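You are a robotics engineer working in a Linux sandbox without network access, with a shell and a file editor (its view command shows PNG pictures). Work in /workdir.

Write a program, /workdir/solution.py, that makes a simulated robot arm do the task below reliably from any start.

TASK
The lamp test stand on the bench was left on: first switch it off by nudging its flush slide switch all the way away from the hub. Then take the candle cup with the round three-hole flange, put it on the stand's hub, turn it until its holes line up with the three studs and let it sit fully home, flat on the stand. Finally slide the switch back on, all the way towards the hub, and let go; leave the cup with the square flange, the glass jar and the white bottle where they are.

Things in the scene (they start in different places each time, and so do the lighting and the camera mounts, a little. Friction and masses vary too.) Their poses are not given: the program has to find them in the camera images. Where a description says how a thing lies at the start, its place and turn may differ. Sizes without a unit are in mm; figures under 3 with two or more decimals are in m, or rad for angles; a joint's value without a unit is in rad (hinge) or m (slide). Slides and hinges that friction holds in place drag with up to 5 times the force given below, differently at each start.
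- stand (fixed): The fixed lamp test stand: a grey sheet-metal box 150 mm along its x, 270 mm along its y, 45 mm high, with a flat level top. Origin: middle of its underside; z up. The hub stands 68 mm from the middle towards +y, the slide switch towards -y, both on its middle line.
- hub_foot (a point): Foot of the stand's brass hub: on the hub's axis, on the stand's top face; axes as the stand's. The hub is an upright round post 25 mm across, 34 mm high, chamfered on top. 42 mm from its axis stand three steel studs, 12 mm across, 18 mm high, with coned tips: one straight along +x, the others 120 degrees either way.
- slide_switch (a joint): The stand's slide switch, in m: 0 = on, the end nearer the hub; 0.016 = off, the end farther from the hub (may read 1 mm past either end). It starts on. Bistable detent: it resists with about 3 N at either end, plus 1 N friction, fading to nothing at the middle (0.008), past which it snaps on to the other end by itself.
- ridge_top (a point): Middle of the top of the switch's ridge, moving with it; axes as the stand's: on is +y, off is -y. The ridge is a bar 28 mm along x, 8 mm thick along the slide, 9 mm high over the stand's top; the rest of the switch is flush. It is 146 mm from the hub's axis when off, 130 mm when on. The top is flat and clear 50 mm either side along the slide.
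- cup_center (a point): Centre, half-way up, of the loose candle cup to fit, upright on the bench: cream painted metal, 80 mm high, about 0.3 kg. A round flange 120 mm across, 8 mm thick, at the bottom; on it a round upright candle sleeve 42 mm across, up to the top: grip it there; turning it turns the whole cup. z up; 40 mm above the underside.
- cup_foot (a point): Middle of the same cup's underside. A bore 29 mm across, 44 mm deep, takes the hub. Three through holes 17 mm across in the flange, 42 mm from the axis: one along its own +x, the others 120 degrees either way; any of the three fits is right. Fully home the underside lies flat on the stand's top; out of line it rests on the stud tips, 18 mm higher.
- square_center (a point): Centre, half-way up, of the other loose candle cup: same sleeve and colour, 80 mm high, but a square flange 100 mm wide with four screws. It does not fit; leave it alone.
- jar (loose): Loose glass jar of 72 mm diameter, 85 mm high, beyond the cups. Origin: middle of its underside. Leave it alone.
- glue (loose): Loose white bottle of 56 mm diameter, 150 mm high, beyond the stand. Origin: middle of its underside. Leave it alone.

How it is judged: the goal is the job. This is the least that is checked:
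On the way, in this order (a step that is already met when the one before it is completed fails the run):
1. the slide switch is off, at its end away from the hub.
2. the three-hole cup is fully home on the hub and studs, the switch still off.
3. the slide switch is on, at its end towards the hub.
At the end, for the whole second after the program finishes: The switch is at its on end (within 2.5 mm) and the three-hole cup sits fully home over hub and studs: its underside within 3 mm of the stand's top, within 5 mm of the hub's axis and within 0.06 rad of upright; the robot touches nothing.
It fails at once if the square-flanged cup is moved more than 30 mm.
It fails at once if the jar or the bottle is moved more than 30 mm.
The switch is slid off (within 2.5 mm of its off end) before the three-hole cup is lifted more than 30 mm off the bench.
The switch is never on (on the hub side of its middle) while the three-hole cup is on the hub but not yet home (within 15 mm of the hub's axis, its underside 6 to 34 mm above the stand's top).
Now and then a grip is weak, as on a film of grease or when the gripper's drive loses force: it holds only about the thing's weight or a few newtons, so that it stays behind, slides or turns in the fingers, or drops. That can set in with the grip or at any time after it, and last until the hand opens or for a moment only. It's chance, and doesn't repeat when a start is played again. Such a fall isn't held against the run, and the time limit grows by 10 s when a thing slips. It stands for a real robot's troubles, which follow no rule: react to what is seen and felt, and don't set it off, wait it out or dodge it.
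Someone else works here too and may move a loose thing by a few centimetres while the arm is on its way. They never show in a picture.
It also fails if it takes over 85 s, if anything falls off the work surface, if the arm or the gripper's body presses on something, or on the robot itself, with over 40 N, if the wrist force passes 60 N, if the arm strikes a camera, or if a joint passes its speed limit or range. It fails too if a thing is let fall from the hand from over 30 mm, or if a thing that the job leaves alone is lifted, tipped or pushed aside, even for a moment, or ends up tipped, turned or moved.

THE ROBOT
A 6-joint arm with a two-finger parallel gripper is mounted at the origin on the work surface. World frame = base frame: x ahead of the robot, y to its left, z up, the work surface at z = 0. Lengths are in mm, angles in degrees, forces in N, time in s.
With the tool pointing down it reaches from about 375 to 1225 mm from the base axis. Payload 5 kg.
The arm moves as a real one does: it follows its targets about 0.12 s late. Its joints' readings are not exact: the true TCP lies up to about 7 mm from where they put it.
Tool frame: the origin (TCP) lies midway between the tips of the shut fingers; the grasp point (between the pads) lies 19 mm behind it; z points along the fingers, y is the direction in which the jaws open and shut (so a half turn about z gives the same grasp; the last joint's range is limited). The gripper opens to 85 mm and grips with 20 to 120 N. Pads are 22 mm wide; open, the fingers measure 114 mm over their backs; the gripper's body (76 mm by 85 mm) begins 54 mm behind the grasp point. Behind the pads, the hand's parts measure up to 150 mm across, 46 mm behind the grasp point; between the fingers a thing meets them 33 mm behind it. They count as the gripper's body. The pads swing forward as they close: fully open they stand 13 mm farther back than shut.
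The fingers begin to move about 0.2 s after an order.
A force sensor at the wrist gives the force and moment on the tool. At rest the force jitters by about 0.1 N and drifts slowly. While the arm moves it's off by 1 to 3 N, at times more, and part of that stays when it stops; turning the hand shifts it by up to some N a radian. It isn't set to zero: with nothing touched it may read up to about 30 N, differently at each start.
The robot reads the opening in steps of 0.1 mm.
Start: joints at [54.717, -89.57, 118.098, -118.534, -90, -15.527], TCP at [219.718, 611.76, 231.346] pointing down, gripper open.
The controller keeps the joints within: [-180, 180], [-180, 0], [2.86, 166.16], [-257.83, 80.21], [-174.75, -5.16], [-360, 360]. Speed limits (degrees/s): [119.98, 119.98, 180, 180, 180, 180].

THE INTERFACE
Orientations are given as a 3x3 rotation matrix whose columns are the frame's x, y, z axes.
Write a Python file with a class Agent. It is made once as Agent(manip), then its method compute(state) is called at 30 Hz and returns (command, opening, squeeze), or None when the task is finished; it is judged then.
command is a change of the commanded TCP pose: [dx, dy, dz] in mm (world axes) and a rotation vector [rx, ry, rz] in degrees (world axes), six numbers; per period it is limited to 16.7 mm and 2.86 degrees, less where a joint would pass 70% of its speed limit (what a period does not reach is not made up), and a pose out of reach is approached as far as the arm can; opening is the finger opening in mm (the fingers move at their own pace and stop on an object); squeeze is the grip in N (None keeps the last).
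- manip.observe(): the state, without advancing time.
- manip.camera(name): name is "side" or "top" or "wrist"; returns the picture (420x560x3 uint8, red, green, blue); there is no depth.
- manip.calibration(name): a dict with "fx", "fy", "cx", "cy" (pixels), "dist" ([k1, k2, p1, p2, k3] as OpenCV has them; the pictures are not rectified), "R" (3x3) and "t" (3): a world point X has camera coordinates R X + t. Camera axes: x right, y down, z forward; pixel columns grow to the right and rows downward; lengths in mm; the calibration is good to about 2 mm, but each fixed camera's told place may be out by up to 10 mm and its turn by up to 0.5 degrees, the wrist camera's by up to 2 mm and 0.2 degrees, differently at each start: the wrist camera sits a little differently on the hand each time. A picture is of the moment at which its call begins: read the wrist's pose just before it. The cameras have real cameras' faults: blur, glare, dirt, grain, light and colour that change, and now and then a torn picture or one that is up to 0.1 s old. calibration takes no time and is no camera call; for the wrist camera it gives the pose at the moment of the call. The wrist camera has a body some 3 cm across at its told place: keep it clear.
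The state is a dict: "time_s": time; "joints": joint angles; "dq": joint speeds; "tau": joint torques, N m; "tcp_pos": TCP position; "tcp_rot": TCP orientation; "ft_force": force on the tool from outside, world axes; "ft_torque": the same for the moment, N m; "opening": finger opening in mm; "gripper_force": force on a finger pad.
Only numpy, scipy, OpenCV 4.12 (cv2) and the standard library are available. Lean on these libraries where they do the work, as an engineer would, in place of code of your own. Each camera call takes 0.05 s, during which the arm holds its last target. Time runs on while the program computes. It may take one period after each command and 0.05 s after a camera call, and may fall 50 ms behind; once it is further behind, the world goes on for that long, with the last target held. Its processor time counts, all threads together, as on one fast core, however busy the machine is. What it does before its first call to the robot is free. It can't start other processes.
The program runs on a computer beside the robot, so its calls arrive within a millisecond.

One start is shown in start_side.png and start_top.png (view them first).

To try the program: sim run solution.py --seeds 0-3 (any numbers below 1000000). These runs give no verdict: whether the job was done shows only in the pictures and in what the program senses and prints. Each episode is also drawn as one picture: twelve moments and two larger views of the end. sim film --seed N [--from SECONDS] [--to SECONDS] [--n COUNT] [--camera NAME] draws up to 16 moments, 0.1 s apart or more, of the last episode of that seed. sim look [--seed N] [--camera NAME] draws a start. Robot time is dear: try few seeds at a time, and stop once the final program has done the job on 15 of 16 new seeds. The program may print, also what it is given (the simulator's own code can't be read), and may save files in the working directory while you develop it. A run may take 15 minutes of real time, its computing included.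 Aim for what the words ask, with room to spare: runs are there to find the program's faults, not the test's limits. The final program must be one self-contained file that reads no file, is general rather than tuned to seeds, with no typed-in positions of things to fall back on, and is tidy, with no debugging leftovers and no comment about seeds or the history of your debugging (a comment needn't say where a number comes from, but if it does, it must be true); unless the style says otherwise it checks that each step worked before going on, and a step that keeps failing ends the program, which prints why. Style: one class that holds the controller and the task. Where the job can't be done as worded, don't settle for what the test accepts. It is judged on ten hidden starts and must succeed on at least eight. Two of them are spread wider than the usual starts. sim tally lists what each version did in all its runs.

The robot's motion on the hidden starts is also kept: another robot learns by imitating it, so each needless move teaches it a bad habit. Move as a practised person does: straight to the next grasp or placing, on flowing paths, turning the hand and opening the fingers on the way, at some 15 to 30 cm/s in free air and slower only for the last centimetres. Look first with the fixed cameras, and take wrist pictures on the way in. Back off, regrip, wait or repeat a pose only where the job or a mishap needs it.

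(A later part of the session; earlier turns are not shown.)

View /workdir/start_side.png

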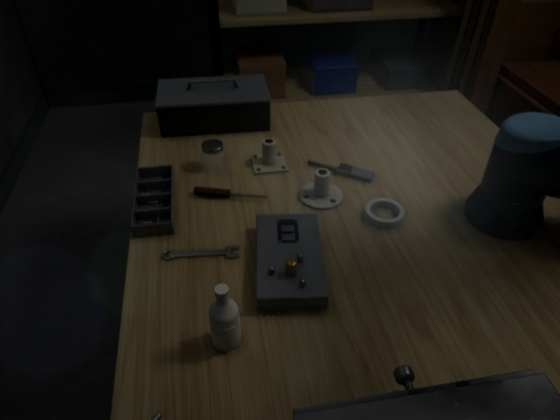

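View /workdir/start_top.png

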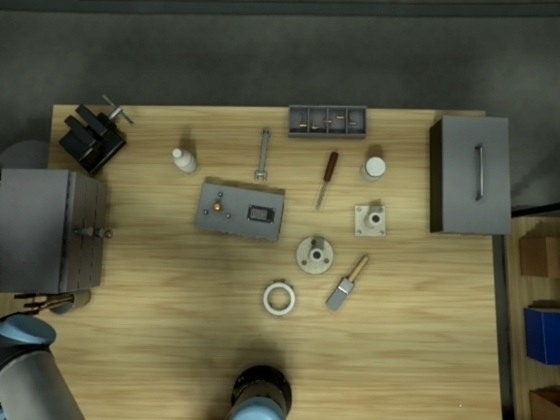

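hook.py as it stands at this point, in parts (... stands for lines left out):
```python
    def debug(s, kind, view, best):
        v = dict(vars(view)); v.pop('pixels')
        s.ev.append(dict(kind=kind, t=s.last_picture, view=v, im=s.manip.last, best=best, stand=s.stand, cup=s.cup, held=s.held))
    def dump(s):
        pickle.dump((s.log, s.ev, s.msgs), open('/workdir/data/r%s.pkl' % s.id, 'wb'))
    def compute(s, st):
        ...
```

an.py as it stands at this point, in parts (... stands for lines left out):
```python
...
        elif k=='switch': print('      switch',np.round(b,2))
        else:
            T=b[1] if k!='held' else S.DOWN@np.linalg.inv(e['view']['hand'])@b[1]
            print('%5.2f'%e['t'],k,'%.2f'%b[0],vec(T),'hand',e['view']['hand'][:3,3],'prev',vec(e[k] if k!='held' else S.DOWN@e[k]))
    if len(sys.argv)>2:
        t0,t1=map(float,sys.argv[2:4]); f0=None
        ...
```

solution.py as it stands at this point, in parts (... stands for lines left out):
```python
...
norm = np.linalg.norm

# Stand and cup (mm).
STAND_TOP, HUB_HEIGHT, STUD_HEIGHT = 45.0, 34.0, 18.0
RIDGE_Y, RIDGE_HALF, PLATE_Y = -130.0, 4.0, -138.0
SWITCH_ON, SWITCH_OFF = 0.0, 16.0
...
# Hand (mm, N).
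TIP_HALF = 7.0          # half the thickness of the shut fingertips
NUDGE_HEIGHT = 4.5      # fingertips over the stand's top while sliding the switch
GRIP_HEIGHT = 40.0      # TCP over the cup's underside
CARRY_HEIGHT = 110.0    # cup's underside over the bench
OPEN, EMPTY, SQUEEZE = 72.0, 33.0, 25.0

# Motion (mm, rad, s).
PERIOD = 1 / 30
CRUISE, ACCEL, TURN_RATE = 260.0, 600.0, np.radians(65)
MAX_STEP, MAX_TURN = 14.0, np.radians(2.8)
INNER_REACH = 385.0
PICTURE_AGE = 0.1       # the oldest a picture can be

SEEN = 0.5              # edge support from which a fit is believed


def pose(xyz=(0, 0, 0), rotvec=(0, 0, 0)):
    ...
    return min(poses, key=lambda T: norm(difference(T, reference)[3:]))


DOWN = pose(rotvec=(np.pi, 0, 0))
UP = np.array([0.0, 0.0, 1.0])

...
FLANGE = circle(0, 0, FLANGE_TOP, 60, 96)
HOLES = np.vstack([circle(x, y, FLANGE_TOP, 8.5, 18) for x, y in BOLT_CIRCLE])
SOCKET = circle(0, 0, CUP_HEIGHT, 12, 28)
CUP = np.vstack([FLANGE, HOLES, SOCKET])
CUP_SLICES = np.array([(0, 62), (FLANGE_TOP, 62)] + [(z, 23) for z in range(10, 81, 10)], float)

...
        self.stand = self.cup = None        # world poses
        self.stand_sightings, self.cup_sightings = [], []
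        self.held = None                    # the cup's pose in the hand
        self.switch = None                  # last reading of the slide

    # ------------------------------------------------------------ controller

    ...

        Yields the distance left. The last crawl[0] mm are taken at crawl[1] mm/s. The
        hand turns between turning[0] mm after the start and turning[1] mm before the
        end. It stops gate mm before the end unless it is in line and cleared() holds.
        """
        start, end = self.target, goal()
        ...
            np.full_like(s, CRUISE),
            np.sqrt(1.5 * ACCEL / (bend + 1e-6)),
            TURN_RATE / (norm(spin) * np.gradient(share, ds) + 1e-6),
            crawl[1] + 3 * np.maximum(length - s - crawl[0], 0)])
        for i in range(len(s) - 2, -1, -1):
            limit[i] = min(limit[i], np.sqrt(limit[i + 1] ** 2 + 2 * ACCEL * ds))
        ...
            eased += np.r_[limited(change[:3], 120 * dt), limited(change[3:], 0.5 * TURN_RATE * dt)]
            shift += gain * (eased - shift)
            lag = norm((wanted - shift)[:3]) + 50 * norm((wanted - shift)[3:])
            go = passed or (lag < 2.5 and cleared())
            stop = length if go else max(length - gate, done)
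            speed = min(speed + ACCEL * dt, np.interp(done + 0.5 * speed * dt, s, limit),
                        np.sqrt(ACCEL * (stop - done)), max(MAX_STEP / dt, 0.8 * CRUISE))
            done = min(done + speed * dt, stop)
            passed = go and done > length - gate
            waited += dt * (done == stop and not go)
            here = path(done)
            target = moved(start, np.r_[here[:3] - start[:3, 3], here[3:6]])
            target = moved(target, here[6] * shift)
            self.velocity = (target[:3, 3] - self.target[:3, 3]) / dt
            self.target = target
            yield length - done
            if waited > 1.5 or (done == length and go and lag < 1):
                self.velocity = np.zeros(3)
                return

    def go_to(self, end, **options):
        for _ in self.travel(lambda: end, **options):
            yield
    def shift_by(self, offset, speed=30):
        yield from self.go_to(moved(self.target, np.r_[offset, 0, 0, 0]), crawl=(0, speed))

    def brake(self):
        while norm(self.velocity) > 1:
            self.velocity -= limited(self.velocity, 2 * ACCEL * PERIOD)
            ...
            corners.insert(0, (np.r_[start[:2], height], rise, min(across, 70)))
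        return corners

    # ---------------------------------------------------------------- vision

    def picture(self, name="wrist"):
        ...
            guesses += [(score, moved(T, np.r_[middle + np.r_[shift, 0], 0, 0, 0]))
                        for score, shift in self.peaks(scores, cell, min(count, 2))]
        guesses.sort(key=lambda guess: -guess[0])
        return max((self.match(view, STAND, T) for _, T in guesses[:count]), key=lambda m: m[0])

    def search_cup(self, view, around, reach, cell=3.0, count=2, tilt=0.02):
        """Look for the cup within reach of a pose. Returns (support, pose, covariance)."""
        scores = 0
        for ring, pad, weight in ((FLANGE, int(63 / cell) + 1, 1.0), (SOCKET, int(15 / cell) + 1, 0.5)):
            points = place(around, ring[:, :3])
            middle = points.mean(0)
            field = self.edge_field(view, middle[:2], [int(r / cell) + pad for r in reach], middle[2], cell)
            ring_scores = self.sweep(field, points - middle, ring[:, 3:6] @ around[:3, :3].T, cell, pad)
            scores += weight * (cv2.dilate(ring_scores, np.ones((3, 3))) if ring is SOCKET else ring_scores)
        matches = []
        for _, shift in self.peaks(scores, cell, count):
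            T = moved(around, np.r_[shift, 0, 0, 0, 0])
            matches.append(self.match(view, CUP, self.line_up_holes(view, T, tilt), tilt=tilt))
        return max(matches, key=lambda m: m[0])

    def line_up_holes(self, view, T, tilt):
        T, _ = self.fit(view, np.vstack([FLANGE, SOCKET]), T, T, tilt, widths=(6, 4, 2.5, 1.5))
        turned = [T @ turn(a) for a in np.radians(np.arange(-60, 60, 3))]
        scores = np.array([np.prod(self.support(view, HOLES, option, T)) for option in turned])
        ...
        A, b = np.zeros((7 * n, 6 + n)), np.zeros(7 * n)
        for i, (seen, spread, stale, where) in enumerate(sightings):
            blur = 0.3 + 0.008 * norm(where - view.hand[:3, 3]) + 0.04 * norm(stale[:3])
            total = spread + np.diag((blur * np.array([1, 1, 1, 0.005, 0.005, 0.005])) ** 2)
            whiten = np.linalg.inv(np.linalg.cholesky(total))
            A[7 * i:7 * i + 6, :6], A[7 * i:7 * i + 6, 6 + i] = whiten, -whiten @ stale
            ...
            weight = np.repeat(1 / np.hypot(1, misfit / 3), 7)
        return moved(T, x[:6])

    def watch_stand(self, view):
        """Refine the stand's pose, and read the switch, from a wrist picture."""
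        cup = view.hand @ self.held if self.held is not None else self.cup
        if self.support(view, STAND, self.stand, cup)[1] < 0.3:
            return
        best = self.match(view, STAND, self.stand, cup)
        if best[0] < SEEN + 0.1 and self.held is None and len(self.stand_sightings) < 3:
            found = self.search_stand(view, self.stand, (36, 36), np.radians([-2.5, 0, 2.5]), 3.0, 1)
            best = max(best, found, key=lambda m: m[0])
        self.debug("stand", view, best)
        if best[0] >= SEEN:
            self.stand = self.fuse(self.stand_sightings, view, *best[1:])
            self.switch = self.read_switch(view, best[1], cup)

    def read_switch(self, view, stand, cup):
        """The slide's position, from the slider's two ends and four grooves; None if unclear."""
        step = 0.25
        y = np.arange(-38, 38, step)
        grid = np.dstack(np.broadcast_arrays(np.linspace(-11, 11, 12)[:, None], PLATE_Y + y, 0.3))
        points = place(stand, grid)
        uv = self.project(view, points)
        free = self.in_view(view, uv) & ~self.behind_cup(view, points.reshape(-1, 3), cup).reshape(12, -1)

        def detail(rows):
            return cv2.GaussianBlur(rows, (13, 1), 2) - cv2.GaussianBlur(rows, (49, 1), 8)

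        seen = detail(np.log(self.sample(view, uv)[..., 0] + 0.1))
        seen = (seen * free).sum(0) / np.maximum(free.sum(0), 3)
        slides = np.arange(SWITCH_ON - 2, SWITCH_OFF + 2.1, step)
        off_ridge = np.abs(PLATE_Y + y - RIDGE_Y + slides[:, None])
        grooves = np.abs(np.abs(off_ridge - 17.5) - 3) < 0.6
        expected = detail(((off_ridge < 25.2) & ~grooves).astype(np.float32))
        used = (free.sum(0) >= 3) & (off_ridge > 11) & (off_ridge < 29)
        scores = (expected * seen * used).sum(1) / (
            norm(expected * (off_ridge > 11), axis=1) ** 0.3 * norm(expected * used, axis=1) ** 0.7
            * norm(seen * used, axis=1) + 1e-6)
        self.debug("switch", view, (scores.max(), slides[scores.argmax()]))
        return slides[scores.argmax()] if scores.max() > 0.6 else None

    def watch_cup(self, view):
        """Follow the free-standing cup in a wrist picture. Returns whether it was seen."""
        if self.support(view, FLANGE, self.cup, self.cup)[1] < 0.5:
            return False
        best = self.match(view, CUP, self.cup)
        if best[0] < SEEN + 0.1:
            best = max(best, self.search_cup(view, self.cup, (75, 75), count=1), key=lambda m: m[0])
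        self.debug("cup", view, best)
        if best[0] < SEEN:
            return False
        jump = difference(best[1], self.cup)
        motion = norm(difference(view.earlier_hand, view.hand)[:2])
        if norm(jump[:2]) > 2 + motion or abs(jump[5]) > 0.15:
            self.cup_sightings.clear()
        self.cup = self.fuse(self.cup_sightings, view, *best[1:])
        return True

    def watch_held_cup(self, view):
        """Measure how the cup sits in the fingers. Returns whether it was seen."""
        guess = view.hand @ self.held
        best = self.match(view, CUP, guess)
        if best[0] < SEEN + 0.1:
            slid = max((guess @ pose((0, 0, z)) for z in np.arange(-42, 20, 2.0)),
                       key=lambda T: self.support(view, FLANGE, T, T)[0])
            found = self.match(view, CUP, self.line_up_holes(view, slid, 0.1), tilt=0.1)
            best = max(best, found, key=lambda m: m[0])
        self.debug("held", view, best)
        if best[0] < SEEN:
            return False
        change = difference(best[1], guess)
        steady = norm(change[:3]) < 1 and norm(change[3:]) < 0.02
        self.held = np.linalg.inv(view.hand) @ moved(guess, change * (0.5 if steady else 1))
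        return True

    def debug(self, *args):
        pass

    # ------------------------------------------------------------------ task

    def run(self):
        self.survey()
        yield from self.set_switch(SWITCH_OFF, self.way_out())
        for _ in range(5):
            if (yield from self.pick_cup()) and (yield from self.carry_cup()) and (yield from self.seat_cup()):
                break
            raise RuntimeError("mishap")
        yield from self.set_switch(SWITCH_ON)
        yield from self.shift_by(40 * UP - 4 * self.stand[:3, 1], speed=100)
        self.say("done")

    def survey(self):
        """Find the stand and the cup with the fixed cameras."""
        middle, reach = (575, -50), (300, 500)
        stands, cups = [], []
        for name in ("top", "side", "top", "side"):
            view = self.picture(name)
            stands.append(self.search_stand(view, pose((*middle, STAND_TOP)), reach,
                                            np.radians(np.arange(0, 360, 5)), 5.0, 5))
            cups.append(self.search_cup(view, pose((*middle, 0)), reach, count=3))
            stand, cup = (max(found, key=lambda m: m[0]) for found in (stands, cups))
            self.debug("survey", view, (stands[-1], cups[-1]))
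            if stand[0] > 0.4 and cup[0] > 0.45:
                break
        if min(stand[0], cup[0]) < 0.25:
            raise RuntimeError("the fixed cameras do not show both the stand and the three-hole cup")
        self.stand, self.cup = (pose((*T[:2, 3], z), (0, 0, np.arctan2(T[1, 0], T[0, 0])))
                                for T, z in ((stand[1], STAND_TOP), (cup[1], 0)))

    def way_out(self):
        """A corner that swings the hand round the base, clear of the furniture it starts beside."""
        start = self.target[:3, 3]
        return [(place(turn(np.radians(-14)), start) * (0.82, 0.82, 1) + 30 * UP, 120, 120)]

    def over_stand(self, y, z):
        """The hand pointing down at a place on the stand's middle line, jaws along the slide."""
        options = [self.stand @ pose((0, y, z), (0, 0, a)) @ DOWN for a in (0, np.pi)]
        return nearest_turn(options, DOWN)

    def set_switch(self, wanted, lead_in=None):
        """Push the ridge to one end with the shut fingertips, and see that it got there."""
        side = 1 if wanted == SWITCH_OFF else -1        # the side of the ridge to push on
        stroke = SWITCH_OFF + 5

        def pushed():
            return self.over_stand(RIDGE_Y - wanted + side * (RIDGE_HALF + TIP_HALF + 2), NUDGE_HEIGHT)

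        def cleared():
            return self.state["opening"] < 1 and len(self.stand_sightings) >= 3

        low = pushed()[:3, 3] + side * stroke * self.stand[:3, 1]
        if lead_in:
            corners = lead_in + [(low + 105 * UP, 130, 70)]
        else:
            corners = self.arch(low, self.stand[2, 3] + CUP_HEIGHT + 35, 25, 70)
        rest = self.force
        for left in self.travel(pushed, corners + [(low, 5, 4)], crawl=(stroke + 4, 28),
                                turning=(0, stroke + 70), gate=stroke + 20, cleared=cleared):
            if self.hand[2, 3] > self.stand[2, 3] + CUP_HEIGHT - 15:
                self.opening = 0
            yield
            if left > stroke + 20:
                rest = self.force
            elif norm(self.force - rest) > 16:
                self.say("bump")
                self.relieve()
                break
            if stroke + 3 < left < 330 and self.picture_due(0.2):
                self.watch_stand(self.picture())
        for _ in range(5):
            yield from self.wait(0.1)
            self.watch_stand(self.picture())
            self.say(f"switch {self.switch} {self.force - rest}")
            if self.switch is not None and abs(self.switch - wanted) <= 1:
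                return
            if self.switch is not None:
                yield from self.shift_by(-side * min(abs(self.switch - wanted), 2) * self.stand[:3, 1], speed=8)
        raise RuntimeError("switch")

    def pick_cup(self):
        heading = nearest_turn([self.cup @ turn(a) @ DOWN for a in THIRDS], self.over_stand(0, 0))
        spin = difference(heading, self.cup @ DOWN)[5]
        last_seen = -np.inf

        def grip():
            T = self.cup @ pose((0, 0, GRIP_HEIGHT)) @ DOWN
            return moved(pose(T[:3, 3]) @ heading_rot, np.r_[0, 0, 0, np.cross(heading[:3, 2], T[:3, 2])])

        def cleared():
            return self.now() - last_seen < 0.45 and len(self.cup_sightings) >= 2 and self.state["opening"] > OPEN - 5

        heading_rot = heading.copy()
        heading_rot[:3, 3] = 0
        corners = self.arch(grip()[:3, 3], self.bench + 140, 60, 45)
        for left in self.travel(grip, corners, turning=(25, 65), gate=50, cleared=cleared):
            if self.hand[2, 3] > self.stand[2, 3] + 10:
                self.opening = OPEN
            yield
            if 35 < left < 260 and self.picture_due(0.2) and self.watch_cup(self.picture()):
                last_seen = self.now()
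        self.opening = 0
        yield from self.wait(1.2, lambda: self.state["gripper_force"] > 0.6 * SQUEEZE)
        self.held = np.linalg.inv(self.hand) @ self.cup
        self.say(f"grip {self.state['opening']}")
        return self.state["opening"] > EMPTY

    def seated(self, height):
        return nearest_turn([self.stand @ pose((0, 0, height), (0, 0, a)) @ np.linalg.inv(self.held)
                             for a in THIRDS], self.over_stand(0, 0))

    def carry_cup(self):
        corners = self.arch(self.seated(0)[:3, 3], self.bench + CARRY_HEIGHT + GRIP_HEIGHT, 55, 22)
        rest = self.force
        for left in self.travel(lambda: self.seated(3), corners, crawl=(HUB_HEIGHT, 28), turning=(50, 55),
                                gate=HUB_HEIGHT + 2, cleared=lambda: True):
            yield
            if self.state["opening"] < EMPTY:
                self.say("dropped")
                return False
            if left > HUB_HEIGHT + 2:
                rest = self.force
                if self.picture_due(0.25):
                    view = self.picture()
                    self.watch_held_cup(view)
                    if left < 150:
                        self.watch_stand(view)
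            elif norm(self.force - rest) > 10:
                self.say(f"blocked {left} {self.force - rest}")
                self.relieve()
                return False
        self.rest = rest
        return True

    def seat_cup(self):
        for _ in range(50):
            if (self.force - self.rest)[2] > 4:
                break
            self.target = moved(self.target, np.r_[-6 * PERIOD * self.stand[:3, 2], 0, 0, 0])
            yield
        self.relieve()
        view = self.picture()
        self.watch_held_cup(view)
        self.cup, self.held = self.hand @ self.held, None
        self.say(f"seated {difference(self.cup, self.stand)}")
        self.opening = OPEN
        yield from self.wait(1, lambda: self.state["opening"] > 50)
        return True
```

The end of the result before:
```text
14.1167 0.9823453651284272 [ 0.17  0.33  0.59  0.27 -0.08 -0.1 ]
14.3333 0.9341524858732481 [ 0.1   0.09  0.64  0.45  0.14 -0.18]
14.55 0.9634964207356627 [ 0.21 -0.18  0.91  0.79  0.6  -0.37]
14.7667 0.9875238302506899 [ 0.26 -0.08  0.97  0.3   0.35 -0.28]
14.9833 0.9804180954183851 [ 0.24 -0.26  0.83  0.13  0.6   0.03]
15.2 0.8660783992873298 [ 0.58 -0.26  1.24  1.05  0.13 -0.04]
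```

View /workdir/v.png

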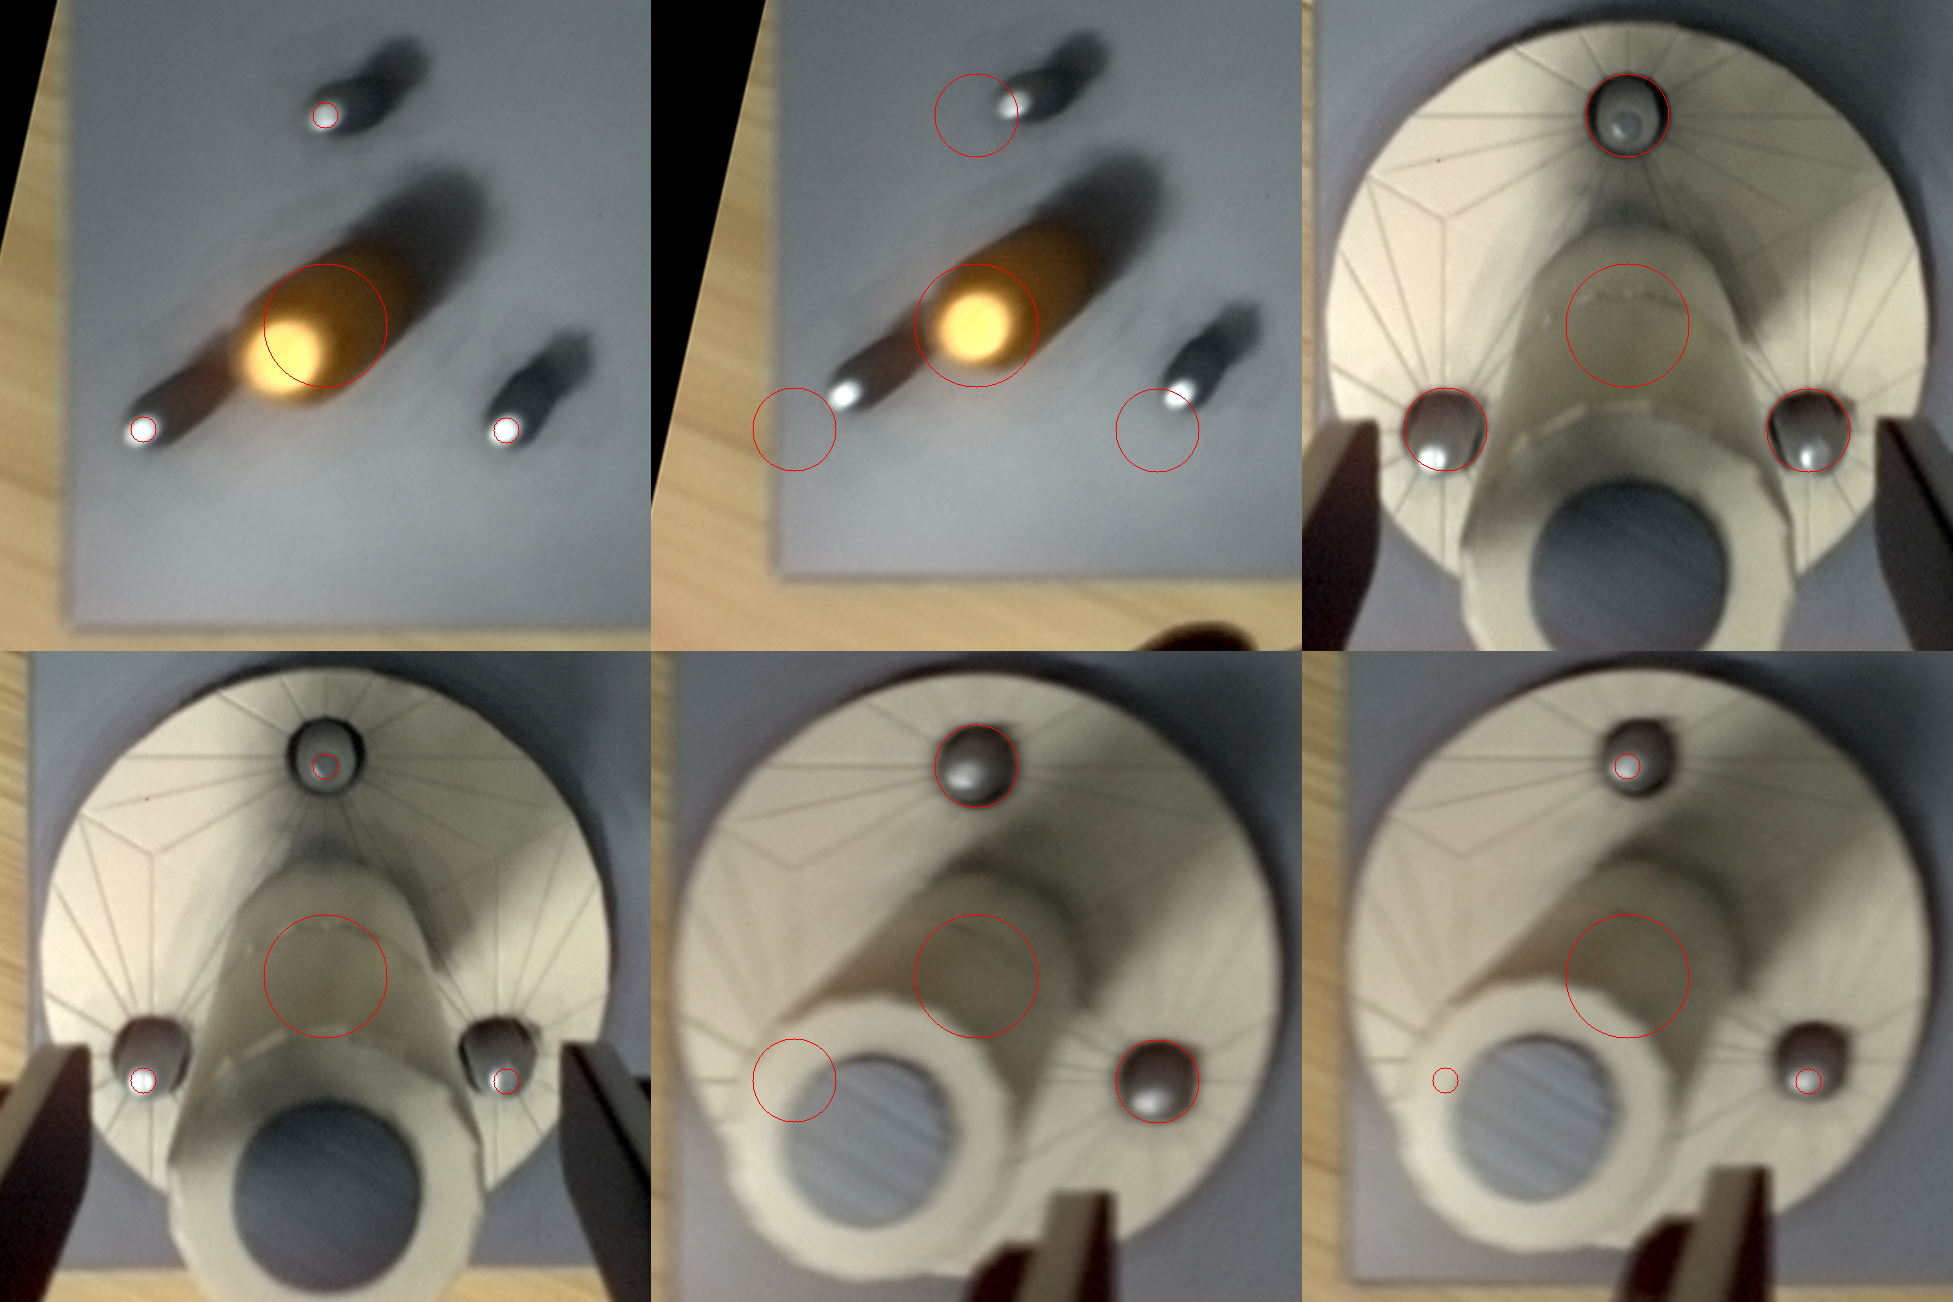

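```bash
cd /workdir; python3 - <<'E'
s=open('solution.py').read()
def rep(a,b):
    global s
    assert s.count(a)==1,a
    s=s.replace(a,b)
s=s[:s.index('    def watch_stand(self')]
rep("GRIP_HEIGHT = 40.0 ","GRIP_HEIGHT = 44.0 ")
rep("STAND_TOP, HUB_HEIGHT, STUD_HEIGHT = 45.0, 34.0, 18.0","STAND_TOP, HUB_HEIGHT, STUD_HEIGHT = 45.0, 34.0, 18.0")
rep("""OPEN, EMPTY, SQUEEZE = 72.0, 33.0, 25.0
""","""OPEN, EMPTY, SQUEEZE = 72.0, 33.0, 22.0     # a light squeeze lets a blocked cup slide
BUMP = 25.0             # a change of force that stops any move
""")
rep("""        self.switch = None                  # last reading of the slide
""","""        self.cup_seen = -np.inf             # when the wrist camera last measured the cup
        self.switch = SWITCH_ON             # last known position of the slide
""")
rep("""            go = passed or (lag < 2.5 and cleared())
""","""            go = passed or (lag < 3 and cleared(waited))
""")
rep("unless it is in line and cleared() holds.","unless it is in line and cleared(seconds\n        waited) holds, and gives up there after a while.")
rep("            passed = go and done > length - gate\n","            passed = passed or (go and done > length - gate + 8)\n")
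rep("            target = moved(target, here[6] * shift)\n","            target = moved(target, shift * np.where(np.arange(6) == 2, 1, here[6]))\n")
rep("crawl[1] + 3 * np","crawl[1] + 2.7 * np")
rep("waited > 1.5 or","waited > 1.2 or")
rep(s[s.index("    def go_to("):s.index("    def brake(")],'''    def go_to(self, position, speed=60):
        end = moved(self.target, np.r_[position - self.target[:3, 3], 0, 0, 0])
        for _ in self.travel(lambda: end, crawl=(0, speed)):
            yield

''')
rep(s[s.index("    def arch("):s.index("    # ---------------------------------------------------------------- vision")],'''    def settle(self):
        yield from self.wait(0.4, lambda: norm(difference(self.hand, self.target)[:3]) < 0.7)

    def arch(self, above, rise, fall):
        """Corners for going up and across to a point, from which the path turns down."""
        start = self.target[:3, 3]
        across = 0.5 * norm((above - start)[:2])
        corners = [(above, min(across, 90), fall)]
        if start[2] < above[2] - 10 and across > 3:
            corners.insert(0, (np.r_[start[:2], above[2]], rise, min(across, 70)))
        return corners

''')
rep('''        for ring, pad, weight in ((FLANGE, int(63 / cell) + 1, 1.0), (SOCKET, int(15 / cell) + 1, 0.5)):
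            points = place(around, ring[:, :3])
            middle = points.mean(0)
            field = self.edge_field(view, middle[:2], [int(r / cell) + pad for r in reach], middle[2], cell)
            ring_scores = self.sweep(field, points - middle, ring[:, 3:6] @ around[:3, :3].T, cell, pad)
''','''        for ring, weight in ((FLANGE, 1.0), (SOCKET, 0.5)):
            rays = place(around, ring[:, :3]) - view.eye
            points = rays * rays[:, 2].mean() / rays[:, 2:] - rays.mean(0)      # as seen on a level plane
            middle, pad = view.eye + rays.mean(0), int(np.abs(points).max() / cell) + 2
            field = self.edge_field(view, middle[:2], [int(r / cell) + pad for r in reach], middle[2], cell)
            ring_scores = self.sweep(field, points, ring[:, 3:6] @ around[:3, :3].T, cell, pad)
''')
rep("total = spread + np.diag","total = 2 * spread + np.diag")
s+='''    def watch_stand(self, view):
        """Refine the stand's pose from a wrist picture. Returns whether the switch was read too."""
        cup = self.cup if self.held is None else view.hand @ self.held
        if self.support(view, STAND, self.stand, cup)[1] < 0.35:
            return False
        best = self.match(view, STAND, self.stand, cup)
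        if best[0] < SURE and len(self.stand_sightings) < 3:
            found = self.search_stand(view, self.stand, (45, 45), np.radians([-2.5, 0, 2.5]), 3.0, 1)
            best = best_of([best, found])
        if best[0] < SEEN:
            return False
        if view.hand[2, 3] > self.stand[2, 3] + 20:     # lower down, too little of it is in view
            self.stand = self.fuse(self.stand_sightings, view, *best[1:])
        reading = self.read_switch(view, best[1], cup)
        if reading is not None:
            self.switch = reading
        return reading is not None

    def read_switch(self, view, stand, cup):
        """The slide's position, from the slider's two ends and four grooves; None if unclear."""
        step = 0.25
        y = PLATE_Y + np.arange(-38, 38, step)
        points = place(stand, np.dstack(np.broadcast_arrays(np.linspace(-11, 11, 12)[:, None], y, 0.3)))
        uv = self.project(view, points)
        free = self.in_view(view, uv) & ~self.behind_cup(view, points.reshape(-1, 3), cup).reshape(12, -1)

        def detail(rows):
            return cv2.GaussianBlur(rows, (13, 1), 2) - cv2.GaussianBlur(rows, (49, 1), 8)

        seen = detail(np.log(self.sample(view, uv)[..., 0] + 0.1))
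        seen = (seen * free).sum(0) / np.maximum(free.sum(0), 3)
        slides = np.arange(SWITCH_ON - 2, SWITCH_OFF + 2.1, step)
        from_ridge = np.abs(y - RIDGE_Y + slides[:, None])
        grooves = np.abs(np.abs(from_ridge - 17.5) - 3) < 0.6
        expected = detail(((from_ridge < 25.2) & ~grooves).astype(np.float32)) * (from_ridge > 11)
        used = (free.sum(0) >= 3) & (from_ridge > 11) & (from_ridge < 29)
        scores = (expected * seen * used).sum(1) / (
            norm(expected, axis=1) ** 0.3 * norm(expected * used, axis=1) ** 0.7 * norm(seen * used, axis=1) + 1e-6)
        return slides[scores.argmax()] if scores.max() > 0.6 else None

    def watch_cup(self, view):
        """Follow the free-standing cup, which someone may move, in a wrist picture."""
        if self.support(view, FLANGE, self.cup, self.cup)[1] < 0.45:
            return
        best = self.match(view, CUP, self.cup)
        if best[0] < SURE:
            best = best_of([best, self.search_cup(view, self.cup, (80, 80), count=1)])
        if best[0] < SEEN:
            return
        jump = difference(best[1], self.cup)
        motion = difference(view.earlier_hand, view.hand)
        if norm(jump[:2]) > 2 + norm(motion[:2]) or abs(jump[5]) > 0.15:
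            self.cup_sightings.clear()
        self.cup = self.fuse(self.cup_sightings, view, *best[1:])
        self.cup[2, 3] = max(self.cup[2, 3], self.bench - 3)
        self.cup_seen = self.last_picture

    def watch_held_cup(self, view):
        """Measure how the cup sits in the fingers."""
        guess = view.hand @ self.held
        best = self.match(view, CUP, guess, tilt=0.05)
        if best[0] < SURE:
            pivot = view.hand @ pose((0, 0, -15))
            swung = [pivot @ pose(rotvec=(0, a, 0)) @ np.linalg.inv(pivot) @ guess for a in (0, -0.12, 0.12)]
            slid = max((T @ pose((0, 0, z)) for T in swung for z in np.arange(-39, 16, 3.0)),
                       key=lambda T: self.support(view, RINGS, T)[0])
            best = best_of([best, self.match(view, CUP, self.line_up_holes(view, slid, 0.15), tilt=0.15)])
        if best[0] < SEEN:
            return
        change = difference(best[1], guess)
        steady = norm(change[:3]) < 1 and norm(change[3:]) < 0.02
        self.held = np.linalg.inv(view.hand) @ moved(guess, change * (0.5 if steady else 1))
        self.cup_seen = self.last_picture

    def look_at_held_cup(self):
        """With the arm at rest: where the cup in the fingers is now."""
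        for _ in range(3):
            self.watch_held_cup(self.picture())
            if self.cup_seen == self.last_picture:
                break
        self.cup = self.hand @ self.held

    def search_fallen_cup(self, view, near):
        """Try the ways the cup can stand or lean around a place; the best match."""
        rests = [(z, (0, 0, 0)) for z in (0, STAND_TOP, STAND_TOP + STUD_HEIGHT, STAND_TOP + HUB_HEIGHT)]
        rests += [(z, lean * np.array([np.cos(a), np.sin(a), 0]))
                  for lean, z in ((0.25, 62), (0.4, 24), (0.5, 70), (0.7, 38))
                  for a in np.radians(np.arange(0, 360, 45))]
        matches = []
        for z, lean in rests:
            score, T, _ = self.search_cup(view, pose((*near[:2], self.bench + z), lean), (120, 120), 4.0, 1, 0.2)
            matches.append(self.match(view, CUP, T, tilt=0.2) if score > 0.25 else (score, T))
            if matches[-1][0] > 0.8:
                break
        return best_of(matches)

    # ------------------------------------------------------------------ task

    def run(self):
        self.survey()
        yield from self.set_switch(SWITCH_OFF, self.way_out())
        for _ in range(6):
            yield from self.fit_cup()
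            if self.cup_is_home():
                break
            if not self.switch_is(SWITCH_OFF, 2.5) and self.cup[2, 3] < self.bench + 10:
                yield from self.set_switch(SWITCH_OFF)
        else:
            raise RuntimeError("the cup could not be seated")
        self.say("the cup is home")
        yield from self.set_switch(SWITCH_ON)
        yield from self.go_to(self.target[:3, 3] + 45 * UP - 4 * self.stand[:3, 1])
        self.say("done")

    def switch_is(self, position, tolerance):
        return abs(np.clip(self.switch, SWITCH_ON, SWITCH_OFF) - position) <= tolerance

    def cup_is_home(self):
        cup = np.linalg.inv(self.stand) @ self.cup
        return cup[2, 3] < 2.7 and norm(cup[:2, 3]) < 5 and norm(cup[:2, 2]) < 0.045

    def survey(self):
        """Find the stand and the cup anywhere on the bench with the fixed cameras."""
        middle, reach = BENCH_AREA
        stands, cups = [], []
        for name in ("top", "side", "top", "side"):
            view = self.picture(name)
            stands.append(self.search_stand(view, pose((*middle, STAND_TOP)), reach,
                                            np.radians(np.arange(0, 360, 5)), 5.0, 5))
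            cups.append(self.search_cup(view, pose((*middle, 0)), reach, count=3))
            stand, cup = best_of(stands), best_of(cups)
            if stand[0] > 0.46 and cup[0] > SURE:
                break
        if min(stand[0], cup[0]) < 0.3:
            raise RuntimeError("the fixed cameras do not show both the stand and the three-hole cup")
        self.stand, self.cup = (pose((*T[:2, 3], z), (0, 0, np.arctan2(T[1, 0], T[0, 0])))
                                for T, z in ((stand[1], STAND_TOP), (cup[1], 0)))

    def way_out(self):
        """A corner that swings the hand round the base, clear of the furniture it starts beside."""
        start = self.target[:3, 3]
        return [(place(turn(np.radians(-14)), start) * (0.82, 0.82, 1) + 30 * UP, 120, 120)]

    def over_stand(self, y=0.0, z=0.0):
        """The hand pointing down at a place on the stand's middle line, jaws along the slide."""
        return nearest_turn([self.stand @ pose((0, y, z), (0, 0, a)) @ DOWN for a in (0, np.pi)], DOWN)

    def set_switch(self, wanted, lead_in=()):
        """Slide the switch to one end and see that it got there."""
        name = "off" if wanted == SWITCH_OFF else "on"
        push = (-1 if wanted == SWITCH_OFF else 1) * np.array([0, 1, 0])
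        height = NUDGE_HEIGHT
        for _ in range(4):
            outcome = yield from self.nudge(wanted, push[1], height, lead_in)
            lead_in = ()
            read = yield from self.check_switch()
            for _ in range(2):
                if read and outcome == "pushed" and self.switch_is(wanted, 5) and not self.switch_is(wanted, 1):
                    short = min(abs(self.switch - wanted), 2)
                    yield from self.go_to(self.target[:3, 3] + short * self.stand[:3, :3] @ push, speed=8)
                    read = yield from self.check_switch()
            if not read:
                yield from self.go_to(self.target[:3, 3] + 40 * UP)
                read = yield from self.check_switch()
            if self.switch_is(wanted, 1.5) if read else outcome == "pushed":
                self.say(f"the switch is {name}: " + (f"seen at {self.switch:.1f} mm" if read else "felt, not seen"))
                self.switch = wanted
                return
            self.say(f"the switch is not {name} yet ({outcome})")
            height += {"bumped": 2.5, "missed": -2.0}.get(outcome, 0)
        raise RuntimeError(f"the switch would not go {name}")

    def check_switch(self):
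        yield from self.settle()
        return any(self.watch_stand(self.picture()) for _ in range(3))

    def nudge(self, wanted, direction, height, lead_in):
        """Come down beside the ridge with shut fingertips and push it along the stand's y.

        The stroke ends a slide's length after the ridge is felt. Returns what happened.
        """
        stroke, gate = SWITCH_OFF + 7, SWITCH_OFF + 32
        end_y = RIDGE_Y - wanted - direction * (RIDGE_HALF + TIP_HALF)
        touch_y = end_y + wanted - self.switch
        correction = None

        def goal():
            return self.over_stand(end_y + (correction or 0), height)

        def cleared(_):
            return self.state["opening"] < 1 and len(self.stand_sightings) >= 3

        low = goal()[:3, 3] - direction * stroke * self.stand[:3, 1]
        if lead_in:
            corners = lead_in + [(low + 105 * UP, 130, 70)]
        else:
            near = norm((low - self.target[:3, 3])[:2]) < 40
            corners = self.arch(low + (35 if near else CUP_HEIGHT + 20) * UP, 25, 60)
        rest = self.force
        for left in self.travel(goal, corners + [(low, 5, 4)], crawl=(stroke + 3, CRAWL),
                                turning=(0, stroke + 70), gate=gate, cleared=cleared):
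            if self.hand[2, 3] > self.stand[2, 3] + CUP_HEIGHT - 12:
                self.opening = 0
            yield
            felt = (self.force - rest) @ self.stand[:3, :3]
            if norm(felt) > BUMP or (left < gate and felt[2] > 8):
                self.relieve()
                return "bumped"
            if left > stroke:
                rest += 0.3 * (self.force - rest)
            elif correction is None and -direction * felt[1] > 2.2:
                y = place(np.linalg.inv(self.stand), self.hand[:3, 3])[1]
                correction = np.clip(y - touch_y - 0.4 * direction, -2.5, 2.5)
            elif -direction * felt[1] > 14:
                self.relieve()
                return "pushed"
            if gate - 8 < left < 320 and self.picture_due(0.25):
                self.watch_stand(self.picture())
        if left > 0:
            return "not lined up"
        return "missed" if correction is None else "pushed"

    def fit_cup(self):
        """One go at taking the cup and seating it. Ends with the hand open and the cup located."""
        trouble = yield from self.pick_cup()
        if not trouble:
            origin = self.cup
            self.spare_place = origin if self.spare_place is None else self.spare_place
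            for _ in range(4):
                trouble = yield from self.carry_to_hub(origin)
                if trouble != "is blocked":
                    break
                self.say("the cup is blocked: lining it up again")
            else:
                raise RuntimeError("the cup will not go down on the hub")
            if trouble in ("is slipping", "must wait for the switch"):
                self.say(f"the cup {trouble}: setting it down")
                trouble = yield from self.set_down(origin if trouble == "is slipping" else self.spare_place)
        if trouble:
            self.say(f"the cup {trouble}: looking for it")
            yield from self.find_cup()
        else:
            yield from self.release()

    def pick_cup(self):
        """Grip the sleeve, turned so that the hand will arrive square to the stand."""
        heading = nearest_turn([self.cup @ turn(a) @ DOWN for a in THIRDS], self.over_stand())

        def goal():
            grip = place(self.cup, GRIP_HEIGHT * UP)
            return moved(heading, np.r_[grip - heading[:3, 3], np.cross(self.cup[:3, 2], heading[:3, 2])])

        def cleared(_):
            return (self.now() - self.cup_seen < 0.4 and len(self.cup_sightings) >= 2
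                    and self.state["opening"] > OPEN - 6)

        beside = place(np.linalg.inv(self.cup), self.target[:3, 3])
        in_line = norm(beside[:2]) < 6 and beside[2] < 140
        corners = () if in_line else self.arch(place(self.cup, 140 * UP), 55, 45)
        self.cup_sightings.clear()
        gate, rest = 58, self.force
        for left in self.travel(goal, corners, turning=(25, gate), gate=gate, cleared=cleared):
            if self.hand[2, 3] > self.stand[2, 3] + 10:
                self.opening = OPEN
            yield
            if norm(self.force - rest) > BUMP:
                self.relieve()
                return "is not where the hand came down"
            if (gate - 8 < left < 250 or not self.velocity.any()) and left > 0 and self.picture_due(0.18):
                self.watch_cup(self.picture())
        if left > 0:
            return "is not in sight"
        self.opening = 0
        yield from self.wait(0.8, lambda: self.state["gripper_force"] > 0.6 * SQUEEZE)
        if not EMPTY < self.state["opening"] < 50:
            return "is not in the fingers"
        self.held = np.linalg.inv(self.hand) @ self.cup
        return None

    def carry_to_hub(self, origin):
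        """Lift the cup, bring it over the hub and lower it home. Returns the trouble, if any."""
        home = nearest_turn([turn(a) for a in THIRDS], np.linalg.inv(self.stand) @ self.over_stand() @ self.held)
        give = np.zeros(3)
        gripped = self.held

        def goal():
            return self.stand @ pose(give + 3 * UP) @ home @ np.linalg.inv(self.held)

        def cleared(waited):
            return (self.now() - self.cup_seen < 0.5 or waited > 0.7) and self.switch_is(SWITCH_OFF, 3)

        gate, rest = HUB_HEIGHT + 5, self.force
        for left in self.travel(goal, self.way_to_hub(goal()[:3, 3] - 3 * UP), crawl=(HUB_HEIGHT - 4, CRAWL),
                                turning=(50, gate + 12), gate=gate, cleared=cleared):
            yield
            if self.state["opening"] < EMPTY:
                yield from self.brake()
                return "has slipped out"
            felt = (self.force - rest) @ self.stand[:3, :3]
            self.cup = self.hand @ self.held
            if norm(felt) > BUMP or (left < gate and felt[2] > 9):
                self.relieve()
                break
            if left < gate - 6:
                side = np.r_[felt[:2], 0]
                give += 0.12 * PERIOD * (side - limited(side, 2.5))
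                continue
            rest += 0.3 * (self.force - rest)
            lifting = norm((self.cup - origin)[:2, 3]) < 10
            if self.picture_due(0.22 if lifting or left < 170 else 0.45):
                view = self.picture()
                self.watch_held_cup(view)
                if left < 170:
                    self.watch_stand(view)
                if lifting and self.held[2, 3] > gripped[2, 3] + 6:
                    yield from self.brake()
                    return "is slipping"
        else:
            if left > 0:
                return "is blocked" if self.switch_is(SWITCH_OFF, 3) else "must wait for the switch"
            yield from self.touch_down()
        self.look_at_held_cup()
        return None if self.cup_is_home() else "is blocked"

    def way_to_hub(self, end):
        """Corners over the other things, keeping off the far side of the stand where the bottle is."""
        start = self.target[:3, 3]
        near = norm((end - start)[:2]) < 15
        above = end + (HUB_HEIGHT + 18 if near else CARRY_HEIGHT - STAND_TOP) * UP
        corners = self.arch(above, 50, 22)
        square = self.over_stand()
        x, y, _ = place(np.linalg.inv(square), start)
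        if abs(y) > 220 and x * 130 / abs(y) > 30:
            via = place(square, (20, 130 * np.sign(y), 0))
            corners.insert(-1, (np.r_[via[:2], above[2]], 120, 60))
        return corners

    def touch_down(self):
        """Lower the last millimetres until the cup bears."""
        rest = self.force
        for _ in range(45):
            if (self.force - rest)[2] > 3:
                break
            self.target = moved(self.target, np.r_[-6 * PERIOD * UP, 0, 0, 0])
            yield
        self.relieve()

    def set_down(self, spot):
        """Put the held cup back on a place where it has stood. Returns the trouble, if any."""
        def goal():
            return pose(3 * UP) @ spot @ np.linalg.inv(self.held)

        yield from self.settle()
        if self.state["opening"] < EMPTY:
            return "has slipped out"
        self.look_at_held_cup()
        apart = difference(self.cup, spot)
        if norm(apart[:2]) < 15 and apart[2] < 4:
            return None
        end, rest = goal()[:3, 3], self.force
        corners = self.arch(end + CARRY_HEIGHT * UP, 22, 30) if norm(apart[:2]) > 25 else ()
        for _ in self.travel(goal, corners, crawl=(10, CRAWL), turning=(20, 60)):
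            yield
            self.cup = self.hand @ self.held
            if self.state["opening"] < EMPTY:
                yield from self.brake()
                return "has slipped out"
            if (self.force - rest)[2] > 10:
                self.relieve()
                break
            if self.picture_due(0.2):
                self.watch_held_cup(self.picture())
        else:
            yield from self.touch_down()
        self.look_at_held_cup()
        return None

    def release(self):
        """Open the fingers and see where the cup stays."""
        self.held, self.opening = None, OPEN
        self.cup_sightings.clear()
        yield from self.wait(0.8, lambda: self.state["opening"] > 46)
        self.watch_cup(self.picture())

    def find_cup(self):
        """After a mishap: look from where the hand is, then from higher up, then with the fixed cameras."""
        near = self.cup[:3, 3]
        self.held, self.opening = None, OPEN
        if self.target[2, 3] < near[2] + CUP_HEIGHT + 20 and self.state["opening"] > EMPTY:
            yield from self.go_to(self.target[:3, 3] - 70 * self.target[:3, 2])
        yield from self.settle()
        yield from self.wait(0.8, lambda: self.state["opening"] > OPEN - 6)
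        for attempt, name in enumerate(("wrist", "wrist", "side", "top")):
            if attempt == 1:
                yield from self.go_to(np.r_[self.target[:2, 3], self.bench + 230])
                yield from self.go_to(np.r_[near[:2], self.bench + 230])
                yield from self.settle()
            score, cup = self.search_fallen_cup(self.picture(name), near)[:2]
            if score >= SURE and cup[2, 2] > np.cos(np.radians(50)):
                self.cup = cup
                return
        raise RuntimeError("the cup is not to be found standing, or leaning so that it can be gripped")
'''
rep("""SEEN = 0.5              # edge support from which a fit is believed
""","""# Vision.
BENCH_AREA = (575, -50), (300, 500)     # middle and half size of the area searched
SEEN, SURE = 0.48, 0.62                 # edge support to accept a fit, and to look no further
""")
rep("CRUISE, ACCEL, TURN_RATE = 260.0, 600.0,","CRUISE, CRAWL, ACCEL, TURN_RATE = 260.0, 28.0, 600.0,")
rep("CUP = np.vstack([FLANGE, HOLES, SOCKET])","RINGS = np.vstack([FLANGE, SOCKET])\nCUP = np.vstack([RINGS, HOLES])")
rep("np.vstack([FLANGE, SOCKET]), T, T","RINGS, T, T")
rep("return max((self.match(view, STAND, T) for _, T in guesses[:count]), key=lambda m: m[0])","return best_of(self.match(view, STAND, T) for _, T in guesses[:count])")
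rep("return max(matches, key=lambda m: m[0])","return best_of(matches)")
rep("DOWN = pose(","def best_of(matches):\n    return max(matches, key=lambda match: match[0])\n\n\nDOWN = pose(")
rep("        self.cup_seen = -np.inf  ","        self.spare_place = None             # where the cup was first picked up\n        self.cup_seen = -np.inf  ")
open('solution.py','w').write(s)

h=open('hook.py').read()
h=h.replace("    def dump(s):",'''    def match(s,*a,**k):
        r=super().match(*a,**k); s.ms.append(r); return r
    ms=[]
    def _w(s,kind,f,view,*a):
        s.ms=[]; pre=dict(stand=s.stand,cup=s.cup,held=s.held); r=f(view,*a)
        if s.ms: s.debug(kind,view,best_of(s.ms)); s.ev[-1].update(pre); s.ev[-1]['r']=(r,s.switch) if kind=='stand' else None
        return r
    def watch_stand(s,v): return s._w('stand',super().watch_stand,v)
    def watch_cup(s,v): return s._w('cup',super().watch_cup,v)
    def watch_held_cup(s,v): return s._w('held',super().watch_held_cup,v)
    def search_fallen_cup(s,v,n): return s._w('cup',super().search_fallen_cup,v,n)
    def dump(s):''')
open('hook.py','w').write(h)
a=open('an.py').read()
a=a.replace("S.DOWN@e[k]))","S.DOWN@e[k]),e.get('r') or '')")
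open('an.py','w').write(a)
E
cat > summ.py <<'E'
from an import *
for i in sys.argv[1:]:
    log,ev,msgs=load(i); print('==',i,[f'{t:.1f} {m}' for t,m in msgs])
    for k in ('stand','cup','held'): print('  ',k,' '.join('%d%s'%(100*e['best'][0],'?' if k=='stand' and not e['r'][0] else '') for e in ev if e['kind']==k))
    t=np.array([l[0]['time_s'] for l in log]);F=np.array([l[0]['ft_force'] for l in log]);F=np.linalg.norm(F-F[0],axis=1)
    print('   peak %.1f at %.2f'%(F.max(),t[F.argmax()]), 'min grip',min([l[0]['gripper_force'] for l in log if l[2]==0 and 38<l[0]['opening']<42][3:] or [0]))
E
cat solution.py hook.py > dev.py; sim run dev.py --seeds 0-3
```

```text
seed 0: ran (20.22 s, 0.29 s of it while the program computed)
  peaks (forces smoothed over 0.04 s; joint_speed as a share of its limit): {'wrist_N': 9.41, 'joint_speed': 0.28}
  printed:
    id 4963
      4.6 s  the switch is off: seen at 15.0 mm
     11.9 s  the cup is blocked: lining it up again
     14.2 s  the cup is blocked: lining it up again
     16.6 s  the cup is blocked: lining it up again
     18.9 s  the cup is blocked: lining it up again
     18.9 s  giving up: the cup will not go down on the hub
seed 1: ran (18.87 s, 0.32 s of it while the program computed)
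  peaks (forces smoothed over 0.04 s; joint_speed as a share of its limit): {'wrist_N': 6.96, 'joint_speed': 0.28}
  printed:
    id 2430
      5.0 s  the switch is off: seen at 15.8 mm
     13.9 s  the cup is home
     17.0 s  the switch is on: seen at 0.8 mm
     17.6 s  done
seed 2: ran (19.23 s, 0.33 s of it while the program computed)
  peaks (forces smoothed over 0.04 s; joint_speed as a share of its limit): {'wrist_N': 22.7, 'joint_speed': 0.3}; upsets: ['candle_cup was moved 19 mm at 7.1 s']
  printed:
    id 1409
      5.4 s  the switch is off: seen at 15.8 mm
     14.2 s  the cup is home
     17.3 s  the switch is on: seen at 0.2 mm
     17.9 s  done
seed 3: ran (17.32 s, 0.31 s of it while the program computed)
  peaks (forces smoothed over 0.04 s; joint_speed as a share of its limit): {'wrist_N': 25.55, 'joint_speed': 0.26}; upsets: ['candle_cup was moved 25 mm at 3.0 s']
  printed:
    id 735
      5.3 s  the switch is off: seen at 15.8 mm
     12.5 s  the cup is home
     15.4 s  the switch is on: seen at 0.2 mm
     16.0 s  done
seed 0 drawn, picture: /workdir/pics/film_13_0.png
seed 1 drawn, picture: /workdir/pics/film_13_1.png
seed 2 drawn, picture: /workdir/pics/film_13_2.png
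seed 3 drawn, picture: /workdir/pics/film_13_3.png
4 run
```

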